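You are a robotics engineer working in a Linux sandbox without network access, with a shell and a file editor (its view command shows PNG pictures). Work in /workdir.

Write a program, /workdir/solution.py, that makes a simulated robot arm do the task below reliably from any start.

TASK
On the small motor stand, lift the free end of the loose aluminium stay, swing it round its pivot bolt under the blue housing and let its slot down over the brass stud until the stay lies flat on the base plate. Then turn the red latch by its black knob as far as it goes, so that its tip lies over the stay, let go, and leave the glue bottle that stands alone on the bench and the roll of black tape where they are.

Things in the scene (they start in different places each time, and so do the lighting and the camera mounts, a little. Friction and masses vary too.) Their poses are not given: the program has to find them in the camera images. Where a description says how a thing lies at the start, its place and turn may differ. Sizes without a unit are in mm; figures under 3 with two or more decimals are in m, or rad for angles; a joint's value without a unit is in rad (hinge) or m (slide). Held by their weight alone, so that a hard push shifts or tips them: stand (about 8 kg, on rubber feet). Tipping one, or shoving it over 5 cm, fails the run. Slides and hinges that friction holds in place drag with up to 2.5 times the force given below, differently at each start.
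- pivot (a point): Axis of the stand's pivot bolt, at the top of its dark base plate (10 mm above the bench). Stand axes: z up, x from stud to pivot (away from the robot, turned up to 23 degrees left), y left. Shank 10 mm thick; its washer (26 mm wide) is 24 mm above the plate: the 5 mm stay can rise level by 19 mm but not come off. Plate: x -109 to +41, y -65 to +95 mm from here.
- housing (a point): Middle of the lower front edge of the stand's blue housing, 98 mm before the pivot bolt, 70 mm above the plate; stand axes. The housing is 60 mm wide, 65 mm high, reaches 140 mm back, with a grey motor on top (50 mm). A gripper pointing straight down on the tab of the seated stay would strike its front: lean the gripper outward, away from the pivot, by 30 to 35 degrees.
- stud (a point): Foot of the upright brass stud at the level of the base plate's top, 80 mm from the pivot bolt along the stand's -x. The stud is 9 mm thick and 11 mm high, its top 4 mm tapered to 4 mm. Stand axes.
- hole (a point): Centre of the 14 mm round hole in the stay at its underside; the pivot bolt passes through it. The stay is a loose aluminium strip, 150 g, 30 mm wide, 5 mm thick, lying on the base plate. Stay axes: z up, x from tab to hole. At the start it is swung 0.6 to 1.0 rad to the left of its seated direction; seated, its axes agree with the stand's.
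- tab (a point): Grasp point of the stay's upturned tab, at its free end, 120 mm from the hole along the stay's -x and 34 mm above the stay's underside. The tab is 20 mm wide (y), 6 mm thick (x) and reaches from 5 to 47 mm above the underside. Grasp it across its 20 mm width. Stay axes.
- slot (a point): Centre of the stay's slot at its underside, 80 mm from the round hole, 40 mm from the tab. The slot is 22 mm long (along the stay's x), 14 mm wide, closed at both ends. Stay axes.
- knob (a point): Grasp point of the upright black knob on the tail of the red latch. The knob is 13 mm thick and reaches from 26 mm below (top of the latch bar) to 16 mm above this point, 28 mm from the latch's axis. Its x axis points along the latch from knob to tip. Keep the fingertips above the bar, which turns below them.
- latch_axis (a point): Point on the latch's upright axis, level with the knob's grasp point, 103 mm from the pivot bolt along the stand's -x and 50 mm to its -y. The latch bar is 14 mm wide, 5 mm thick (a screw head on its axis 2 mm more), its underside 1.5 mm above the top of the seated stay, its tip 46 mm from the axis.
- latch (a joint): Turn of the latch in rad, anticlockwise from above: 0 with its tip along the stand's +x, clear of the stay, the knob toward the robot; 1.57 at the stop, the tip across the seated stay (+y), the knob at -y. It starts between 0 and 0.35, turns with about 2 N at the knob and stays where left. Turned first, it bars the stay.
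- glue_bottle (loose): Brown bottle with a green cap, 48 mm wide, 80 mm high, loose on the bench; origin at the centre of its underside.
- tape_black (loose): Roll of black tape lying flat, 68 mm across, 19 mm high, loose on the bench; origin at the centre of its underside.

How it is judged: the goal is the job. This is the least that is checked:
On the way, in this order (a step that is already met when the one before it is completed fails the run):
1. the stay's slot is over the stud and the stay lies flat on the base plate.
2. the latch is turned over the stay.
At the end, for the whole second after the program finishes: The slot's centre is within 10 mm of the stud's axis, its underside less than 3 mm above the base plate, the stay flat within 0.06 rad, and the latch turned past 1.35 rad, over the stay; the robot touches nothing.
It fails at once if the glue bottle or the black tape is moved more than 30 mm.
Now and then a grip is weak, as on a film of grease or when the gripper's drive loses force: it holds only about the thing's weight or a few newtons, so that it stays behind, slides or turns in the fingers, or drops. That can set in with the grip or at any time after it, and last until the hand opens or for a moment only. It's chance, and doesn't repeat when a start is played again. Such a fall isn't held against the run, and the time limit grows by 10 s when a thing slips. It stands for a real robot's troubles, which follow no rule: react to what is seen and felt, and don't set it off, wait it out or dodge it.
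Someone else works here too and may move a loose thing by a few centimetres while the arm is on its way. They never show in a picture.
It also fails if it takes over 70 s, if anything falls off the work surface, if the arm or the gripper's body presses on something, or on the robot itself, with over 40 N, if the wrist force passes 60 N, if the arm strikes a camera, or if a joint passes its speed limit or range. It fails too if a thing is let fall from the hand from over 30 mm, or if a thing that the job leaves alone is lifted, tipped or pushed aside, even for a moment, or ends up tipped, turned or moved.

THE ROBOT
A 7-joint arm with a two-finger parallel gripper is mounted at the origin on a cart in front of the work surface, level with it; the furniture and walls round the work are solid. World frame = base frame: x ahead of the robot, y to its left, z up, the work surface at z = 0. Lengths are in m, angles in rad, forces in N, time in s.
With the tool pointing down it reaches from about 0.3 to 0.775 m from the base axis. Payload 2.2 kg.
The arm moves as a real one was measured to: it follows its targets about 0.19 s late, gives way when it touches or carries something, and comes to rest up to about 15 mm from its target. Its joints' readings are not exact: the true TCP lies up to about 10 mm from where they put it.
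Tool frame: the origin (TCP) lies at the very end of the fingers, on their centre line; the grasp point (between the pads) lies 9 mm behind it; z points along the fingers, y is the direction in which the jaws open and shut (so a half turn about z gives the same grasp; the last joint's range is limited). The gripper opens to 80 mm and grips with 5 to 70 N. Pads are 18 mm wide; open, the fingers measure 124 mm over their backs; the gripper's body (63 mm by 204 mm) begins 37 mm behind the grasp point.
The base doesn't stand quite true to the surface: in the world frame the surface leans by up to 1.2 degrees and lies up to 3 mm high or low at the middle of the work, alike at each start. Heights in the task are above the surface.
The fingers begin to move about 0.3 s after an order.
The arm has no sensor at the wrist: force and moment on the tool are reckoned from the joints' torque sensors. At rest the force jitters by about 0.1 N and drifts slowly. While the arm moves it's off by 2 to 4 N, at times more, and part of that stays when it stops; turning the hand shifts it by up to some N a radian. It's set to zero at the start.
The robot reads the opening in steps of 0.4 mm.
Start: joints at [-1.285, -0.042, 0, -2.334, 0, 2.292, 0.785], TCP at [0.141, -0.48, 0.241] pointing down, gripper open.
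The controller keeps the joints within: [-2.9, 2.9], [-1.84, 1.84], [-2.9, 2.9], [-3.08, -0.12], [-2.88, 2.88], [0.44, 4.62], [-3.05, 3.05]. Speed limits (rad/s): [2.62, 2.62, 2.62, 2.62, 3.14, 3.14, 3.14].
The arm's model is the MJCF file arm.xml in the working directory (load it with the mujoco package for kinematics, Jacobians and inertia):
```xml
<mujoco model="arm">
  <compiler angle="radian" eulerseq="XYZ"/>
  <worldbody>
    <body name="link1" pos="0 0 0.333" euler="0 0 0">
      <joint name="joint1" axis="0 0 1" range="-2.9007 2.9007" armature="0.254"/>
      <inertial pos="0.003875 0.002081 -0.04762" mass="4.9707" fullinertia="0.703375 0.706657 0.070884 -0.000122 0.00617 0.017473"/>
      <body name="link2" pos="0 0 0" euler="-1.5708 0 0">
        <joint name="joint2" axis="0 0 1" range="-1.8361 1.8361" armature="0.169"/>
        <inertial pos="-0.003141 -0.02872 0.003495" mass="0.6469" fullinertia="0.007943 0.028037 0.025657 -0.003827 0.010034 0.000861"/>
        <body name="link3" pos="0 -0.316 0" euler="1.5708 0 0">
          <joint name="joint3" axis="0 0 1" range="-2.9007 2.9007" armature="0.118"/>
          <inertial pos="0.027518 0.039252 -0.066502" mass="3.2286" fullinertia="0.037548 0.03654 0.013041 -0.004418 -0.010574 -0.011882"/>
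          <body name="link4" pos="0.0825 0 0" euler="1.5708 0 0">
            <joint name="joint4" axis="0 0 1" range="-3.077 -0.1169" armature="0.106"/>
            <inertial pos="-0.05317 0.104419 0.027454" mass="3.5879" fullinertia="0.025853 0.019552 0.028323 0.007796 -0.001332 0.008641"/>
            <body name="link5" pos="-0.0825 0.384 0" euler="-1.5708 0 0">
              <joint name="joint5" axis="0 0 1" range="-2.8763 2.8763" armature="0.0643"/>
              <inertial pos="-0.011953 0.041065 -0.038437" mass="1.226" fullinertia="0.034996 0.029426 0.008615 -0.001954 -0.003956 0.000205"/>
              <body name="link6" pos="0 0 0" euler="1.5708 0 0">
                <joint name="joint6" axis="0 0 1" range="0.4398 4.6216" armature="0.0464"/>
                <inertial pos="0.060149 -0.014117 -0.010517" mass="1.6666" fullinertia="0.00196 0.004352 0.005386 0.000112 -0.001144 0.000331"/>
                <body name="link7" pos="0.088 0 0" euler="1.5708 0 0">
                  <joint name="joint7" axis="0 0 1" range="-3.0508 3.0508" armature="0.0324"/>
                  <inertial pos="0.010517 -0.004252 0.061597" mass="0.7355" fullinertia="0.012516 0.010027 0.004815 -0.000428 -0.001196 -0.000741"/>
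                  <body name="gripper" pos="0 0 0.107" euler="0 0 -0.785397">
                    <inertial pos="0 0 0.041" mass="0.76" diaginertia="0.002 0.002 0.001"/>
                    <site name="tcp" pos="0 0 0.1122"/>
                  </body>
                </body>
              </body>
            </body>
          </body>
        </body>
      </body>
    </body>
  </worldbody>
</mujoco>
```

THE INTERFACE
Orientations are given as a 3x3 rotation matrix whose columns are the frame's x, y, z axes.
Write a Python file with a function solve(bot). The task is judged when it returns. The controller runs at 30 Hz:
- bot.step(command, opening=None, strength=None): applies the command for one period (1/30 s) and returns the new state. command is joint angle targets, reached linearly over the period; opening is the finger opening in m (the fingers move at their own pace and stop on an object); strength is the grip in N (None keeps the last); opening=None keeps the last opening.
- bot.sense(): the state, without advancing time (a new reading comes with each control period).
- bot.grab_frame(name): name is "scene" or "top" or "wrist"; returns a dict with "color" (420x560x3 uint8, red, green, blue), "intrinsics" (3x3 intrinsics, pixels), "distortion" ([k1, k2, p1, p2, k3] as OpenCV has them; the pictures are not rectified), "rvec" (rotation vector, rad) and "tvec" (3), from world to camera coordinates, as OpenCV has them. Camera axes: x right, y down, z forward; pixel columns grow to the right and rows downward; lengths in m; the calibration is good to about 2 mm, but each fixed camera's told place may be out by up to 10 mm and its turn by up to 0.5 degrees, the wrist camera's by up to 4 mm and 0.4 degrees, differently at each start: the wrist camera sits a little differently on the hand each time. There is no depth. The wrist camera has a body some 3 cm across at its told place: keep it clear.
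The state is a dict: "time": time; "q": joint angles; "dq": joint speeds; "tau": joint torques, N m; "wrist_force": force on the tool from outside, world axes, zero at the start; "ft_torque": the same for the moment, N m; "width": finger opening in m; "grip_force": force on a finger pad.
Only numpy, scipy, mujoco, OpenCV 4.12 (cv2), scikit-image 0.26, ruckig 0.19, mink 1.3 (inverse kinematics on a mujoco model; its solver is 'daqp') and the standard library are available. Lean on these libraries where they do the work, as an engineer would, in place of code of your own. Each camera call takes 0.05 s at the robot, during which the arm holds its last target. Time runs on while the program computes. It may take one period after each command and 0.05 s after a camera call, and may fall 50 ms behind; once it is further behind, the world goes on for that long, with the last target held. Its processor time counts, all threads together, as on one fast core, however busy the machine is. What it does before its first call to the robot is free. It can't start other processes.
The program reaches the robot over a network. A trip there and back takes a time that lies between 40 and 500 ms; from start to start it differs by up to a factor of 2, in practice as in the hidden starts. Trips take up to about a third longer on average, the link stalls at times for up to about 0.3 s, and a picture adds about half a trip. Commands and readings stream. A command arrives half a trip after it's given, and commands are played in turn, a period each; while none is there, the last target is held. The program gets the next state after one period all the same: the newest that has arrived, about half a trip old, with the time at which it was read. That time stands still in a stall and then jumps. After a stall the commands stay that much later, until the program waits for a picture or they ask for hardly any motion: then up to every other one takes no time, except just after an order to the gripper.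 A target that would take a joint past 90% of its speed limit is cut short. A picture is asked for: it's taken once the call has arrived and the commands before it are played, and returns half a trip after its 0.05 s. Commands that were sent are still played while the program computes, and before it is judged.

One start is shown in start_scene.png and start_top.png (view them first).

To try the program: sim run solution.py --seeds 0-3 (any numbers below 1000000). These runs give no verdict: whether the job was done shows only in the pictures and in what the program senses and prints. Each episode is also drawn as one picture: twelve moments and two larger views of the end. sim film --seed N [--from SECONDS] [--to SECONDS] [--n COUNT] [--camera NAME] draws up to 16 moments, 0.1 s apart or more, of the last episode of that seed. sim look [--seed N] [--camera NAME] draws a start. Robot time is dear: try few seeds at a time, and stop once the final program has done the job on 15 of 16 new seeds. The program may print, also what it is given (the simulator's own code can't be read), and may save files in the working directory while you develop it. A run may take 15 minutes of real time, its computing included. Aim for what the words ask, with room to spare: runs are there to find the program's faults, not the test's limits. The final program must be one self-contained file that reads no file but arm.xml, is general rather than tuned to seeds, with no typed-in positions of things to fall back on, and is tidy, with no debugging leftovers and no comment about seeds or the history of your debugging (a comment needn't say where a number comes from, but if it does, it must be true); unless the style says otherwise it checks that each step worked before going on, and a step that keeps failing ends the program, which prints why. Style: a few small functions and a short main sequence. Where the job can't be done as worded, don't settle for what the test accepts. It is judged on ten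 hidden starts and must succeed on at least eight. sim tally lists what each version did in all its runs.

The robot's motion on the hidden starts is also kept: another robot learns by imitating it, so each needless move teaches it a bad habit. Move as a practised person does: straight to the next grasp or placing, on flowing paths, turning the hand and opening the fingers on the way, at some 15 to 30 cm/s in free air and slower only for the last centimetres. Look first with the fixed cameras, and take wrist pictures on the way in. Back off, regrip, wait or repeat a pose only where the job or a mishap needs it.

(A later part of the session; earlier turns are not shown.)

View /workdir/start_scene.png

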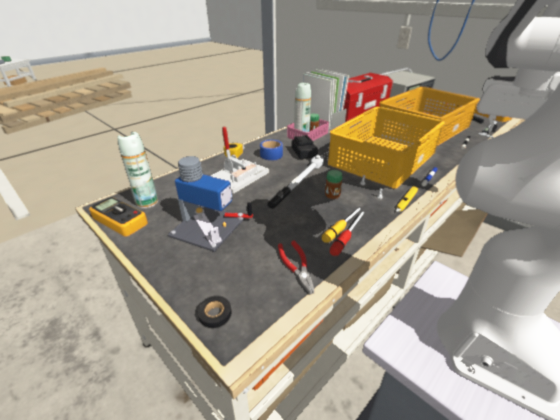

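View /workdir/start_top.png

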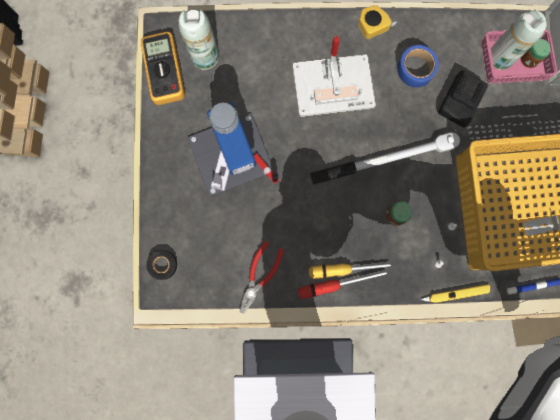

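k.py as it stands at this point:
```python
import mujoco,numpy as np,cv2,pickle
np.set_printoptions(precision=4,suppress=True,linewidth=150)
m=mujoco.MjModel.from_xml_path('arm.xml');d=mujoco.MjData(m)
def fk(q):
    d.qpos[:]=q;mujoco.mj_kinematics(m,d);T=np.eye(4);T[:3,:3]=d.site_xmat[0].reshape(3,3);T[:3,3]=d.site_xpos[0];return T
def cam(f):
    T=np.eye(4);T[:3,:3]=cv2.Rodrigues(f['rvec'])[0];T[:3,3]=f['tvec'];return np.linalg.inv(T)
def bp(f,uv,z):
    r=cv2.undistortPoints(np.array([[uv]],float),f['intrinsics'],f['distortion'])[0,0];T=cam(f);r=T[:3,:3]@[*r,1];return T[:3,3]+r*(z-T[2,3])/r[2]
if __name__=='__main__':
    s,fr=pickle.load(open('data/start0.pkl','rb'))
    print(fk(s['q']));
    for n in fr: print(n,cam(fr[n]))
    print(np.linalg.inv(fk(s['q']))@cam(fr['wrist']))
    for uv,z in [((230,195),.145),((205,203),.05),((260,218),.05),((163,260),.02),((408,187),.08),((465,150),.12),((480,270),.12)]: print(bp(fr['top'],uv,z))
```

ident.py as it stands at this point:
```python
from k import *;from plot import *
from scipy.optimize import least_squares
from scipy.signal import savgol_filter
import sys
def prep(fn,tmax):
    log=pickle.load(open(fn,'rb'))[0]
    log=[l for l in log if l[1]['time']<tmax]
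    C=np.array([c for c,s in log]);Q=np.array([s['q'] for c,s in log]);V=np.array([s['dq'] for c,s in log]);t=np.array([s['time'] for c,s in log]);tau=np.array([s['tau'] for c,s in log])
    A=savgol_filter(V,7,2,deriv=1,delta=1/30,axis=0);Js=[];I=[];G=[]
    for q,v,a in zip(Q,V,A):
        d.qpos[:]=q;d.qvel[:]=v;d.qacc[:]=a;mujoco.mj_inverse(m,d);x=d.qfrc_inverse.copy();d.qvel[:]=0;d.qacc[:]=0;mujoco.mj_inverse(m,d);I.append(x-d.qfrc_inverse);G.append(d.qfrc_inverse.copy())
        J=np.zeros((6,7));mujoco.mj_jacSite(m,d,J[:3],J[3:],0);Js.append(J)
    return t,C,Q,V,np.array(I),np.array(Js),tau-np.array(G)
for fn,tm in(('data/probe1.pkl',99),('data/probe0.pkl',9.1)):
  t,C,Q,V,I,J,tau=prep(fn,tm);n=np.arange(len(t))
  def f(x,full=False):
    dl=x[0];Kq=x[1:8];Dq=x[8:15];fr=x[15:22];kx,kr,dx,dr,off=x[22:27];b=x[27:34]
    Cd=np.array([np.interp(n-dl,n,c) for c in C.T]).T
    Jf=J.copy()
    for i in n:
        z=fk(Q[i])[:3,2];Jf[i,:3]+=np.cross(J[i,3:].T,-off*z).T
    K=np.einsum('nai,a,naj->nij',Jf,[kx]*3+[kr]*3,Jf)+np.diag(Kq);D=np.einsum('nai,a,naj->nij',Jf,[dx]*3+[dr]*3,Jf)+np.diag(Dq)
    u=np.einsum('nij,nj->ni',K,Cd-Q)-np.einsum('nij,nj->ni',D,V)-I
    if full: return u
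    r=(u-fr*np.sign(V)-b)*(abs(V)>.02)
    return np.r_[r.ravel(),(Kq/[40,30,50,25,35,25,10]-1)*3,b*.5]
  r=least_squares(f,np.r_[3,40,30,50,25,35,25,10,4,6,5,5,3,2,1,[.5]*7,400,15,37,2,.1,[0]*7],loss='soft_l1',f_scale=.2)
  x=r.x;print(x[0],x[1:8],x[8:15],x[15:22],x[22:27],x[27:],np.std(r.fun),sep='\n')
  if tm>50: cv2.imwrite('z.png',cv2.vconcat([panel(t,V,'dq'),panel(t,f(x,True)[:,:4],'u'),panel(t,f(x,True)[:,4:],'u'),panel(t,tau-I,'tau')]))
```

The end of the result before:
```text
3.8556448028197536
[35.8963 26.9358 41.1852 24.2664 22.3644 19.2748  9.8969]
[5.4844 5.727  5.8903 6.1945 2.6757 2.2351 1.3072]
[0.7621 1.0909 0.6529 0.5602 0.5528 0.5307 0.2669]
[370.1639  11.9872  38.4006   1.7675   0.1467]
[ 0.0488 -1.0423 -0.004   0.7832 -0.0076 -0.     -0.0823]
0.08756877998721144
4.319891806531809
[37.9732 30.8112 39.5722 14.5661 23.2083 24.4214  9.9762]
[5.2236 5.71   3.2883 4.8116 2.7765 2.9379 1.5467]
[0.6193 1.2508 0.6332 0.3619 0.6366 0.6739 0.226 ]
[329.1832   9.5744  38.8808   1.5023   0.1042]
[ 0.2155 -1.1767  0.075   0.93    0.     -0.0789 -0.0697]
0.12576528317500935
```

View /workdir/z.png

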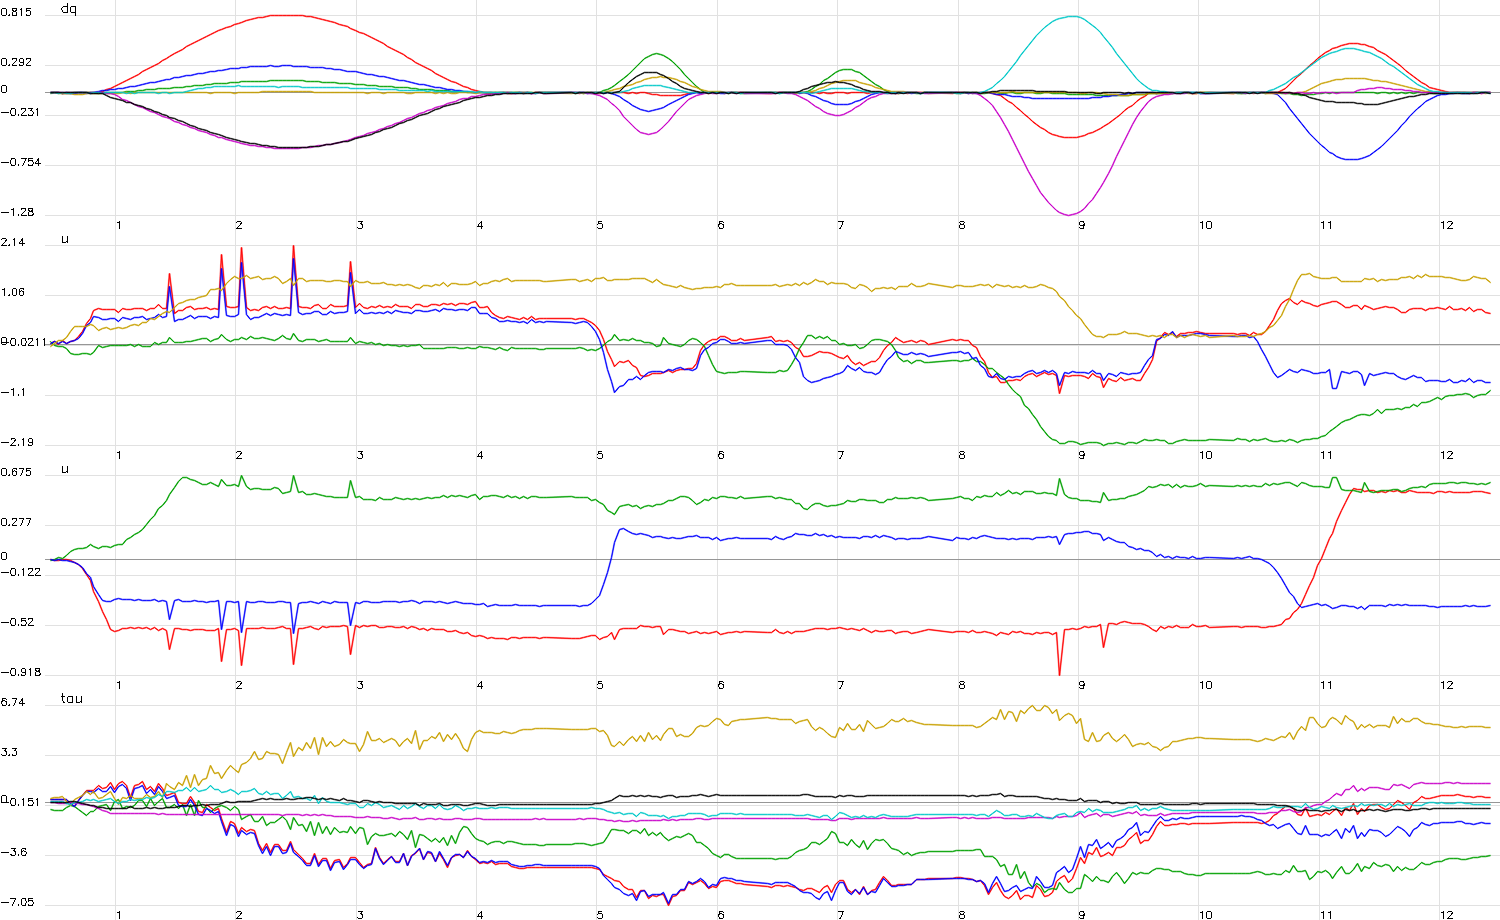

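```bash
cd /workdir; for s in $(seq 0 19); do sim look --seed $s --camera wrist >/dev/null; cp pics/look_$s.png data/w$s.png; done; python -c "
from k import *
P=[pickle.load(open(f'data/probe{k}.pkl','rb'))[1] for k in (0,1)]
for p in P:
  for f in p[:3]: print(f['intrinsics'].ravel(),f['distortion'])
up=lambda a,s:cv2.resize(a[...,::-1],None,fx=s,fy=s,interpolation=cv2.INTER_CUBIC)
cv2.imwrite('z0.png',cv2.vconcat([up(P[0][6]['color'][150:350,90:440][::-1,::-1],4),up(P[1][5]['color'][160:360,70:420][::-1,::-1],4)]))
W=[cv2.imread(f'data/w{s}.png')[285:385] for s in range(8)]
W=[cv2.hconcat([w[:,100:190],w[:,350:440]]) for w in W]
cv2.imwrite('z1.png',cv2.resize(cv2.vconcat([cv2.hconcat(W[i:i+2]) for i in range(0,8,2)]),None,fx=4,fy=4,interpolation=cv2.INTER_CUBIC))
"
```

View /workdir/z0.png

View /workdir/z1.png

```text
[606.5322   0.     281.8215   0.     606.5322 204.9665   0.       0.       1.    ] [-0.1722  0.      0.      0.      0.    ]
[324.1515   0.     277.4842   0.     324.1515 207.699    0.       0.       1.    ] [0.0089 0.     0.     0.     0.    ]
[296.2348   0.     281.9541   0.     296.2348 205.7644   0.       0.       1.    ] [-0.0221  0.      0.      0.      0.    ]
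[606.5322   0.     281.8215   0.     606.5322 204.9665   0.       0.       1.    ] [-0.1722  0.      0.      0.      0.    ]
[324.1515   0.     277.4842   0.     324.1515 207.699    0.       0.       1.    ] [0.0089 0.     0.     0.     0.    ]
[296.2348   0.     281.9541   0.     296.2348 205.7644   0.       0.       1.    ] [-0.0221  0.      0.      0.      0.    ]
cp: cannot stat 'pics/look_0.png': No such file or directory
[ WARN:0@0.130] global loadsave.cpp:275 findDecoder imread_('data/w0.png'): can't open/read file: check file path/integrity
Traceback (most recent call last):
  File "<string>", line 8, in <module>
    W=[cv2.imread(f'data/w{s}.png')[285:385] for s in range(8)]
       ~~~~~~~~~~~~~~~~~~~~~~~~~~~~^^^^^^^^^
TypeError: 'NoneType' object is not subscriptable
```

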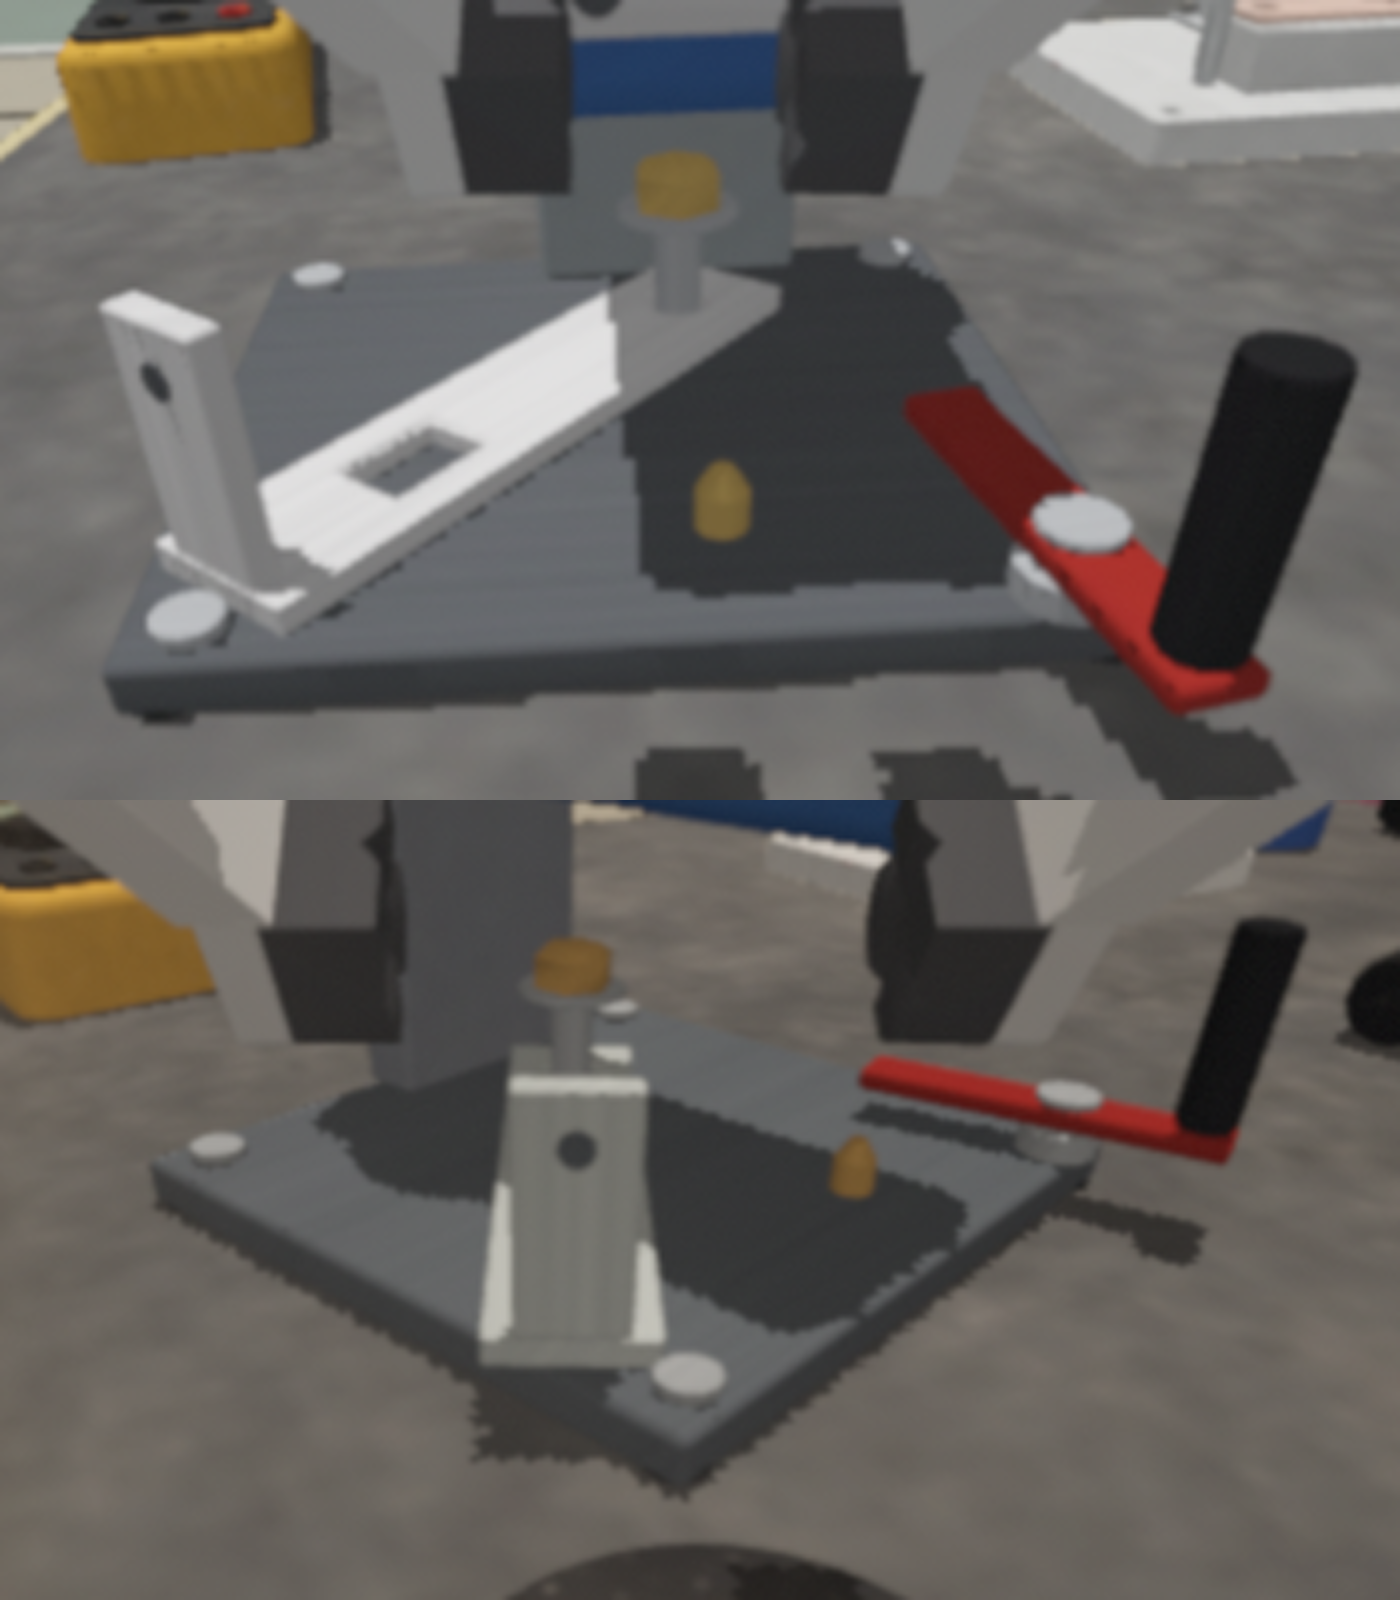

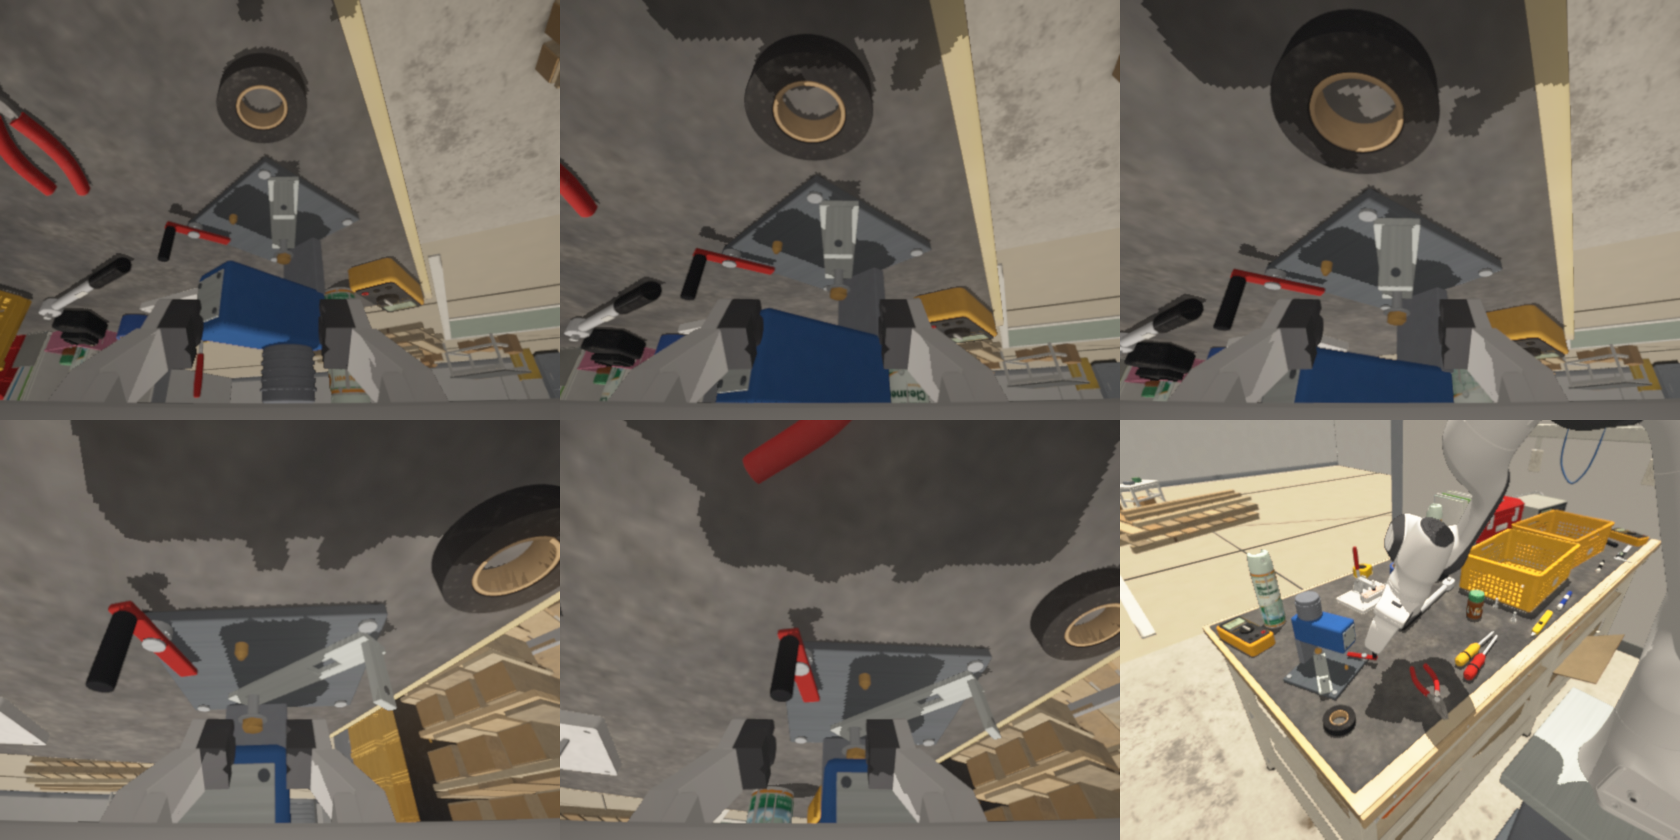

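```bash
cd /workdir; ls pics; for s in $(seq 0 19); do cp pics/look_$((s+7)).png data/w$s.png; done; python -c "
from k import *
W=[cv2.imread(f'data/w{s}.png')[285:385] for s in range(8)]
W=[cv2.hconcat([w[:,100:190],w[:,350:440]]) for w in W]
cv2.imwrite('z1.png',cv2.resize(cv2.vconcat([cv2.hconcat(W[i:i+2]) for i in range(0,8,2)]),None,fx=4,fy=4,interpolation=cv2.INTER_CUBIC))
"
```

View /workdir/z1.png

```text
film_3_0.png
film_3_1.png
look_1.png
look_10.png
look_11.png
look_12.png
look_13.png
look_14.png
look_15.png
look_16.png
look_17.png
look_18.png
look_19.png
look_2.png
look_20.png
look_21.png
look_22.png
look_23.png
look_24.png
look_25.png
look_26.png
look_3.png
look_4.png
look_5.png
look_6.png
look_7.png
look_8.png
look_9.png
part_0_0.png
part_1_0.png
```

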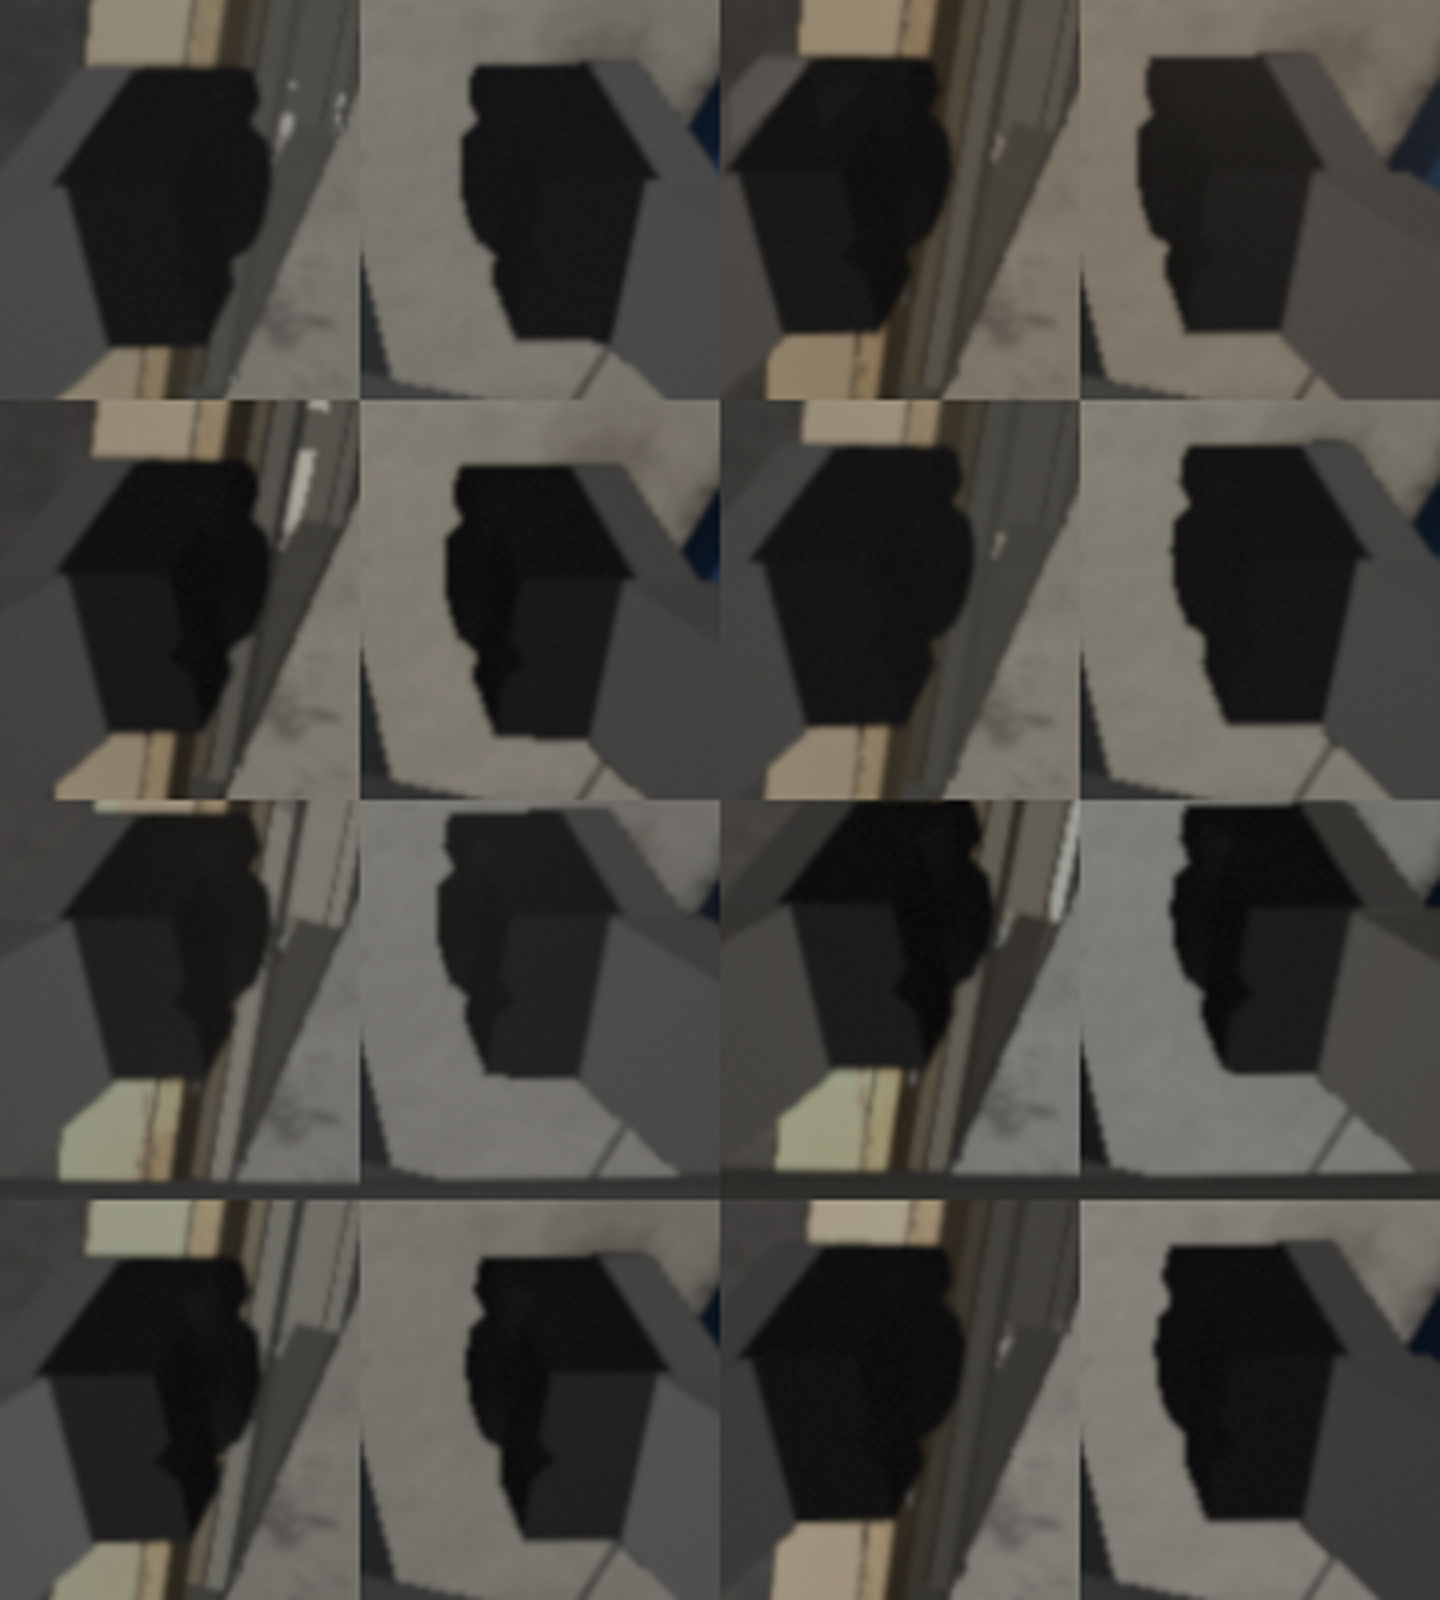

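```bash
cd /workdir; cat > p1_head.py <<'E'
"""Seat the stay of the motor stand on its stud and close the latch over it.

The top camera gives the stand's rough place. Wrist pictures, to which a model of the
stand is fitted by its outlines, give the exact poses and check each step.
"""
from collections import namedtuple

import cv2
import mink
import mujoco
import numpy as np
import ruckig
from scipy.interpolate import CubicSpline, interp1d
from scipy.optimize import least_squares
from scipy.spatial.transform import Rotation, RotationSpline

cv2.setNumThreads(1)
MM = 1e-3


class Failure(Exception):
    """A step keeps failing, so the job is given up."""


def shift(x=0.0, y=0.0, z=0.0):
    pose = np.eye(4)
    pose[:3, 3] = x, y, z
    return pose


def turn(x=0.0, y=0.0, z=0.0):
    pose = np.eye(4)
    pose[:3, :3] = cv2.Rodrigues(np.array([x, y, z], float))[0]
    return pose


def apply(pose, points):
    return points @ pose[:3, :3].T + pose[:3, 3]


E
cat > p2_vis.py <<'E'
# ---------------------------------------------------------------- model of the stand

# A scene is a vector: the stand's pose; the stay's swing to the left, the place of its
# hole relative to the pivot and its pitch (tab up); the latch's turn.
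X, Y, Z, YAW, TILT_X, TILT_Y, SWING, HOLE_X, HOLE_Y, HOLE_Z, PITCH, LATCH = range(12)
STAND, STAY, BAR = range(3)
RED, BLUE, BRASS, LIGHT, DARK = range(5)
PLATE_TOP = 10 * MM
TAB = np.array([-120, 0, 34]) * MM
SLOT = np.array([-80, 0, 0]) * MM
KNOB = np.array([-28, 0, 37.5]) * MM
LATCH_AXIS = np.array([-103, -50, 0]) * MM
LATCH_STOP = 1.57

Part = namedtuple("Part", "body colour corners")


def box(xs, ys, zs):
    return np.array([(x, y, z) for x in xs for y in ys for z in zs]) * MM


def rings(x, y, *radius_height):
    angles = np.linspace(0, 2 * np.pi, 16, endpoint=False)
    return np.array([(x + r * np.cos(a), y + r * np.sin(a), z)
                     for r, z in radius_height for a in angles]) * MM


# Convex parts, each hiding those before it. Parts without a colour only hide others.
PARTS = [
    Part(STAND, LIGHT, rings(31, -55, (6, 0), (6, 2))),                  # plate bolts
    Part(STAND, LIGHT, rings(31, 85, (6, 0), (6, 2))),
    Part(STAND, LIGHT, rings(-99, 85, (6, 0), (6, 2))),
    Part(STAND, None, box((22, 42), (-25, 25), (0, 70))),                # column
    Part(STAND, BRASS, rings(-80, 0, (4.5, 0), (4.5, 7), (2, 11))),      # stud
    Part(STAY, LIGHT, box((-125, 15), (-15, 15), (0, 5))),               # strip
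    Part(STAND, None, rings(0, 0, (5, 5), (13, 24), (13, 26))),          # shank, washer
    Part(STAND, BRASS, rings(0, 0, (8, 26), (8, 34))),                   # pivot bolt's head
    Part(BAR, RED, box((-35, 46), (-7, 7), (6.5, 11.5))),                # latch bar
    Part(STAND, LIGHT, rings(-103, -50, (7, 11.5), (7, 13.5))),          # its screw
    Part(STAY, LIGHT, box((-123, -117), (-10, 10), (5, 47))),            # tab
    Part(STAY, DARK, rings(0, 0, (3, 0))[:, ::-1] + np.array([-123, 0, 38]) * MM),  # its dot
    Part(BAR, DARK, rings(-28, 0, (6.5, 11.5), (6.5, 53.5))),            # knob
    Part(STAND, BLUE, box((-98, 42), (-30, 30), (70, 135))),             # housing
    Part(STAND, None, rings(10, 0, (29, 135), (29, 185))),               # motor
]


def body_poses(scene):
    """World poses of the stand, the stay and the latch bar."""
    stand = shift(*scene[:3]) @ turn(scene[TILT_X], scene[TILT_Y]) @ turn(z=scene[YAW])
    stay = shift(*scene[HOLE_X:PITCH]) @ turn(z=-scene[SWING]) @ turn(y=scene[PITCH])
    return stand, stand @ stay, stand @ shift(*LATCH_AXIS) @ turn(z=scene[LATCH])


def changed(scene, values):
    scene = scene.copy()
    scene[list(values)] = list(values.values())
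    return scene


def slot_offset(scene):
    """The slot's centre relative to the stud's foot, in stand axes."""
    stand, stay, _ = body_poses(scene)
    return apply(np.linalg.inv(stand) @ stay, SLOT) - SLOT


# ---------------------------------------------------------------- vision

Outline = namedtuple("Outline", "points body colour normal")


class Picture:
    """A camera frame, split into one channel for each colour of the model."""

    def __init__(self, frame, mount=np.eye(4)):
        self.matrix, self.distortion = frame["intrinsics"], frame["distortion"]
        self.from_world = mount @ shift(*frame["tvec"]) @ turn(*frame["rvec"])
        r, g, b = cv2.split(cv2.GaussianBlur(frame["color"].astype(np.float32), (0, 0), 0.7))
        total = r + g + b + 30
        light = np.log(total)
        self.channels = np.stack([2 * (r - g) / total, 2 * (b - r) / total,
                                  2 * (r + g - 2 * b) / total, light, -light])
        self.hidden = np.zeros(light.shape, np.uint8)

    def project(self, points):
        p = apply(self.from_world, points)
        xy = p[..., :2] / np.maximum(p[..., 2:], 0.01)
        r2 = np.minimum((xy ** 2).sum(-1, keepdims=True), 1.5)
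        return xy * (1 + self.distortion[0] * r2) * self.matrix.diagonal()[:2] + self.matrix[:2, 2]

    def at_height(self, pixels, z):
        xy = cv2.undistortPoints(pixels[:, None].astype(float), self.matrix, self.distortion)[:, 0]
        camera = np.linalg.inv(self.from_world)
        rays = np.c_[xy, np.ones(len(xy))] @ camera[:3, :3].T
        return camera[:3, 3] + rays * (z - camera[2, 3]) / rays[:, 2:]

    def sample(self, colour, pixels):
        """Channel values at pixels (..., n, 2), in the colour given for each of the n."""
        _, height, width = self.channels.shape
        u = pixels[..., 0].clip(0, width - 1)
        v = pixels[..., 1].clip(0, height - 1) + height * colour
        u, v = (a.reshape(-1, a.shape[-1]).astype(np.float32) for a in (u, v))
        values = cv2.remap(self.channels.reshape(-1, width), u, v, cv2.INTER_LINEAR)
        return values.reshape(pixels.shape[:-1])

    def contrast(self, colour, pixels, normal, reach):
        """How much more of its colour lies inside each outline point than outside."""
        step = reach * normal
        return self.sample(colour, pixels - step) - self.sample(colour, pixels + step)

    def hide_hand(self, tool, width):
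        """Mark the pixels that the fingers and the gripper's body cover."""
        for side in (-1, 1):
            inner = width / 2 / MM
            finger = np.r_[box((-10, 8), (inner - 1, inner + 15), (0,)),
                           box((-12, 12), (inner - 1, inner + 24), (-18,)),
                           box((-12, 12), (inner + 12, inner + 30), (-46,))] * [1, side, 1]
            pixels = self.project(apply(tool, finger)).astype(np.int32)
            cv2.fillConvexPoly(self.hidden, cv2.convexHull(pixels), 255)
        self.hidden[int(self.project(apply(tool, np.array([31, 0, -46]) * MM))[1]):] = 255


def outline(picture, scene, spacing=4):
    """Points, some pixels apart, on the outlines of the parts as far as they can be seen."""
    poses = body_poses(scene)
    front = np.zeros_like(picture.hidden)
    found = []
    for number, part in enumerate(PARTS, 1):
        pixels = picture.project(apply(poses[part.body], part.corners))
        hull = cv2.convexHull(pixels.astype(np.float32), returnPoints=False)[:, 0]
        cv2.fillConvexPoly(front, pixels[hull].round().astype(np.int32), number)
        if part.colour is None:
            continue
        hull = np.append(hull, hull[0])
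        sides = np.diff(pixels[hull], axis=0)
        lengths = np.linalg.norm(sides, axis=1) + 1e-9
        ends = np.cumsum(lengths)
        along = np.linspace(0, ends[-1], int(np.clip(ends[-1] / spacing, 12, 80)), endpoint=False)
        side = np.searchsorted(ends, along)
        back = ((ends[side] - along) / lengths[side])[:, None]
        points = back * part.corners[hull[side]] + (1 - back) * part.corners[hull[side + 1]]
        normal = sides[side, ::-1] * [1, -1] / lengths[side, None]
        found.append((points, np.full(len(side), part.body), np.full(len(side), part.colour),
                      normal, np.full(len(side), number)))
    *fields, number = map(np.concatenate, zip(*found))
    whole = Outline(*fields)
    pixels = place(picture, scene, whole)
    front = np.maximum(front, picture.hidden)
    front[[0, -1]] = front[:, [0, -1]] = 255
    seen = np.ones(len(number), bool)
    for reach in (-2, 2):
        u, v = (pixels + reach * whole.normal).round().astype(int).T
        seen &= front[v.clip(0, front.shape[0] - 1), u.clip(0, front.shape[1] - 1)] <= number
    return select(whole, seen)


def select(edges, chosen):
    return Outline(*(field[chosen] for field in edges))


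def place(picture, scene, edges):
    """The pixels at which an outline's points appear in a scene."""
    poses = np.array(body_poses(scene))[edges.body]
    return picture.project(np.einsum("nij,nj->ni", poses[:, :3, :3], edges.points) + poses[:, :3, 3])


def best_of(picture, scenes, edges, reach):
    """The scene in which the outline has the most contrast."""
    pixels = np.array([place(picture, scene, edges) for scene in scenes])
    contrast = picture.contrast(edges.colour, pixels, edges.normal, reach)
    return scenes[contrast.clip(-0.2, 0.4).sum(1).argmax()]


def search_stand(picture, scene, span, reach):
    """Slide the stand over the bench to where its coloured parts match best."""
    edges = outline(picture, scene)
    edges = select(edges, edges.colour <= BRASS)
    steps = np.linspace(-span, span, 17)
    scenes = [changed(scene, {X: scene[X] + x, Y: scene[Y] + y}) for x in steps for y in steps]
    return best_of(picture, scenes, edges, reach)


def search_body(picture, scenes, body, reach):
    """The scene in which one movable body matches best."""
    def match(scene):
        edges = outline(picture, scene)
        edges = select(edges, edges.body == body)
        if not len(edges.body):
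            return 0
        contrast = picture.contrast(edges.colour, place(picture, scene, edges), edges.normal, reach)
        return contrast.clip(-0.2, 0.4).sum() / (len(contrast) + 20)
    return max(scenes, key=match)


def refine(picture, scene, prior, spread, reaches, bodies=(STAND, STAY, BAR)):
    """Pull the outlines onto the nearest edges in the picture, within shrinking reaches."""
    for reach in reaches:
        edges = outline(picture, scene)
        edges = select(edges, np.isin(edges.body, bodies))
        pixels = place(picture, scene, edges)
        offsets = np.arange(-reach, reach + 0.1, 0.25)
        slope = picture.contrast(edges.colour, pixels + offsets[:, None, None] * edges.normal,
                                 edges.normal, 0.75)
        peak = (slope * (1 - 0.6 * (offsets[:, None] / reach) ** 2)).argmax(0)
        weight = (slope[peak, np.arange(len(peak))] / 0.15).clip(0, 1)
        moved = np.array([place(picture, scene + step, edges) for step in 1e-5 * np.eye(len(scene))])
        jacobian = ((moved - pixels) * edges.normal).sum(2).T / 1e-5
        step = np.zeros(len(scene))
        for scale in np.geomspace(reach, reach / 4, 5):
            w = weight / (1 + ((jacobian @ step - offsets[peak]) / scale) ** 2) ** 2 / 4
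            step = np.linalg.solve(jacobian.T * w @ jacobian + np.diag(spread ** -2.0),
                                   jacobian.T * w @ offsets[peak] + (prior - scene) / spread ** 2)
        scene = scene + step
    return scene


def support(picture, scene):
    """For each body, the share of its outline that lies on an edge in the picture."""
    edges = outline(picture, scene)
    good = picture.contrast(edges.colour, place(picture, scene, edges), edges.normal, 1.2) > 0.1
    return np.array([good[edges.body == b].sum() / max((edges.body == b).sum(), 20) for b in range(3)])


def find_stand(picture):
    """A first scene from the top camera, starting from the blue blobs of the housing's size."""
    count, labels, stats, _ = cv2.connectedComponentsWithStats(
        (picture.channels[BLUE] > 0.5).astype(np.uint8))
    spread = np.array([0.02, 0.02, 1e-4, 0.1, 1e-4, 1e-4, 0.2, 1e-3, 1e-3, 1e-4, 1e-3, 0.2])
    scenes = []
    for label in 1 + np.flatnonzero(stats[1:count, cv2.CC_STAT_AREA] > 400):
        top = picture.at_height(np.argwhere(labels == label)[:, ::-1], PLATE_TOP + 135 * MM)[:, :2]
        centre, size, degrees = cv2.minAreaRect(top.astype(np.float32))
        if not (0.045 < min(size) < 0.1 and 0.08 < max(size) < 0.19):
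            continue
        yaw = np.radians((degrees + 90 * (size[0] < size[1]) + 90) % 180 - 90)
        ahead = np.array([np.cos(yaw), np.sin(yaw)])
        x, y = centre + ahead * (98 * MM - max(size) / 2)
        scene = changed(np.zeros(12), {X: x, Y: y, Z: PLATE_TOP, YAW: yaw, SWING: 0.8, LATCH: 0.2})
        scene = search_stand(picture, scene, 0.016, 2)
        scene = refine(picture, scene, scene, spread, (4, 3), (STAND, BAR))
        swings = [changed(scene, {SWING: swing}) for swing in np.arange(0.3, 1.3, 0.05)]
        scene = search_body(picture, swings, STAY, 1.5)
        scenes.append(refine(picture, scene, scene, spread, (3, 2)))
    scene = max(scenes, key=lambda s: support(picture, s).sum(), default=None)
    if scene is None or support(picture, scene)[STAND] < 0.4:
        raise Failure("the top camera does not show the stand")
    return scene


E
cat > t1.py <<'E'
exec(open('p1_head.py').read()+open('p2_vis.py').read())
from k import fk,pickle
import time
def draw(f,pic,s,crop=None,sc=3):
    im=cv2.resize(f['color'][...,::-1],None,fx=sc,fy=sc,interpolation=cv2.INTER_CUBIC)
    e=outline(pic,s);px=place(pic,s,e)
    h=cv2.resize(pic.hidden,None,fx=sc,fy=sc);cv2.drawContours(im,cv2.findContours(h,0,1)[0],-1,(255,0,255))
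    for p in px: cv2.circle(im,tuple(((p+.5)*sc-.5).round().astype(int)),1,(0,255,0),-1)
    if crop: im=im[crop[0]*sc:crop[1]*sc,crop[2]*sc:crop[3]*sc]
    return im
if __name__=='__main__':
  out=[];store=[]
  for k in (0,1):
    P=pickle.load(open(f'data/probe{k}.pkl','rb'))[1]
    t=time.time();pic=Picture(P[0]);s=find_stand(pic);print(s,support(pic,s),time.time()-t)
    row=[draw(P[0],pic,s,(110,240,120,300),4)[:520]]
    for i in (3,4,5,6,7):
        f=P[i];t=time.time();pic=Picture(f);pic.hide_hand(fk(f['state']['q']),f['state']['width'])
        spread=np.array([.01,.01,.01,.05,.02,.02,.2,.0015,.0015,1e-4,1e-3,.2])
        s=search_stand(pic,s,.024,4);s=refine(pic,s,s,spread,(8,6,4,3,2))
        print(s,support(pic,s),time.time()-t);store.append((f,s))
        if i in(5,6): row.append(draw(f,pic,s,(140,340,90,440),4))
    out.append(row)
  pickle.dump(store,open('data/store.pkl','wb'))
  cv2.imwrite('z.png',cv2.hconcat([r[0] for r in out]))
  for k in(0,1):cv2.imwrite(f'z{k}.png',cv2.vconcat(out[k][1:]))
E
python t1.py
```

View /workdir/z.png

View /workdir/z0.png

```text
[ 0.6326  0.1526  0.01    0.0098 -0.     -0.      0.7306  0.      0.      0.      0.      0.1946] [0.8987 0.6857 0.9583] 0.6224672794342041
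[0.6376 0.1436 0.0141 0.018  0.0113 0.0027 0.7252 0.0005 0.0001 0.     0.     0.2243] [0.8925 0.5926 1.    ] 0.2203528881072998
[ 0.6365  0.1449  0.0141  0.0222  0.0149  0.0034  0.7238  0.001  -0.0001  0.      0.0001  0.2448] [0.9481 0.5567 0.9859] 0.1767730712890625
[ 0.6355  0.1458  0.014   0.0228  0.014   0.0083  0.7201  0.0015 -0.0004  0.      0.0001  0.2075] [0.8333 0.5048 0.9733] 0.18458247184753418
[ 0.6324  0.1435  0.0091  0.061  -0.0064 -0.0053  0.7668  0.0002 -0.0002  0.      0.      0.2033] [0.8642 0.6124 0.9815] 0.4094717502593994
[ 0.6305  0.1468  0.0087  0.0611 -0.0082 -0.0078  0.7294 -0.0007 -0.      0.      0.      0.172 ] [0.8182 0.6091 1.    ] 0.6813657283782959
[ 0.6307  0.2382  0.01    0.3826  0.      0.      0.8429  0.     -0.      0.      0.      0.1917] [0.9024 0.6667 1.    ] 0.34000420570373535
[ 0.6471  0.2179  0.0137  0.3997  0.0003 -0.0083  0.8542 -0.0003  0.0005 -0.     -0.      0.2402] [0.8723 0.6795 0.9811] 0.23894762992858887
[ 0.6468  0.2174  0.0134  0.4049 -0.0014 -0.0203  0.8619 -0.0003  0.0008 -0.     -0.0001  0.2812] [0.961  0.6739 0.9855] 0.24061918258666992
[ 0.6472  0.2163  0.0126  0.3983 -0.0158 -0.0176  0.8534  0.      0.0011 -0.     -0.0001  0.2118] [0.9365 0.6735 1.    ] 0.23792433738708496
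[ 0.6472  0.2183  0.0074  0.4007 -0.0124 -0.0099  0.8561 -0.0013  0.0008 -0.     -0.0001  0.2165] [0.8267 0.5591 0.9524] 0.2591383457183838
[ 0.6473  0.2196  0.0066  0.4    -0.0053 -0.0089  0.8521 -0.0019  0.0007 -0.     -0.0001  0.182 ] [0.7736 0.4519 1.    ] 0.4448516368865967
```

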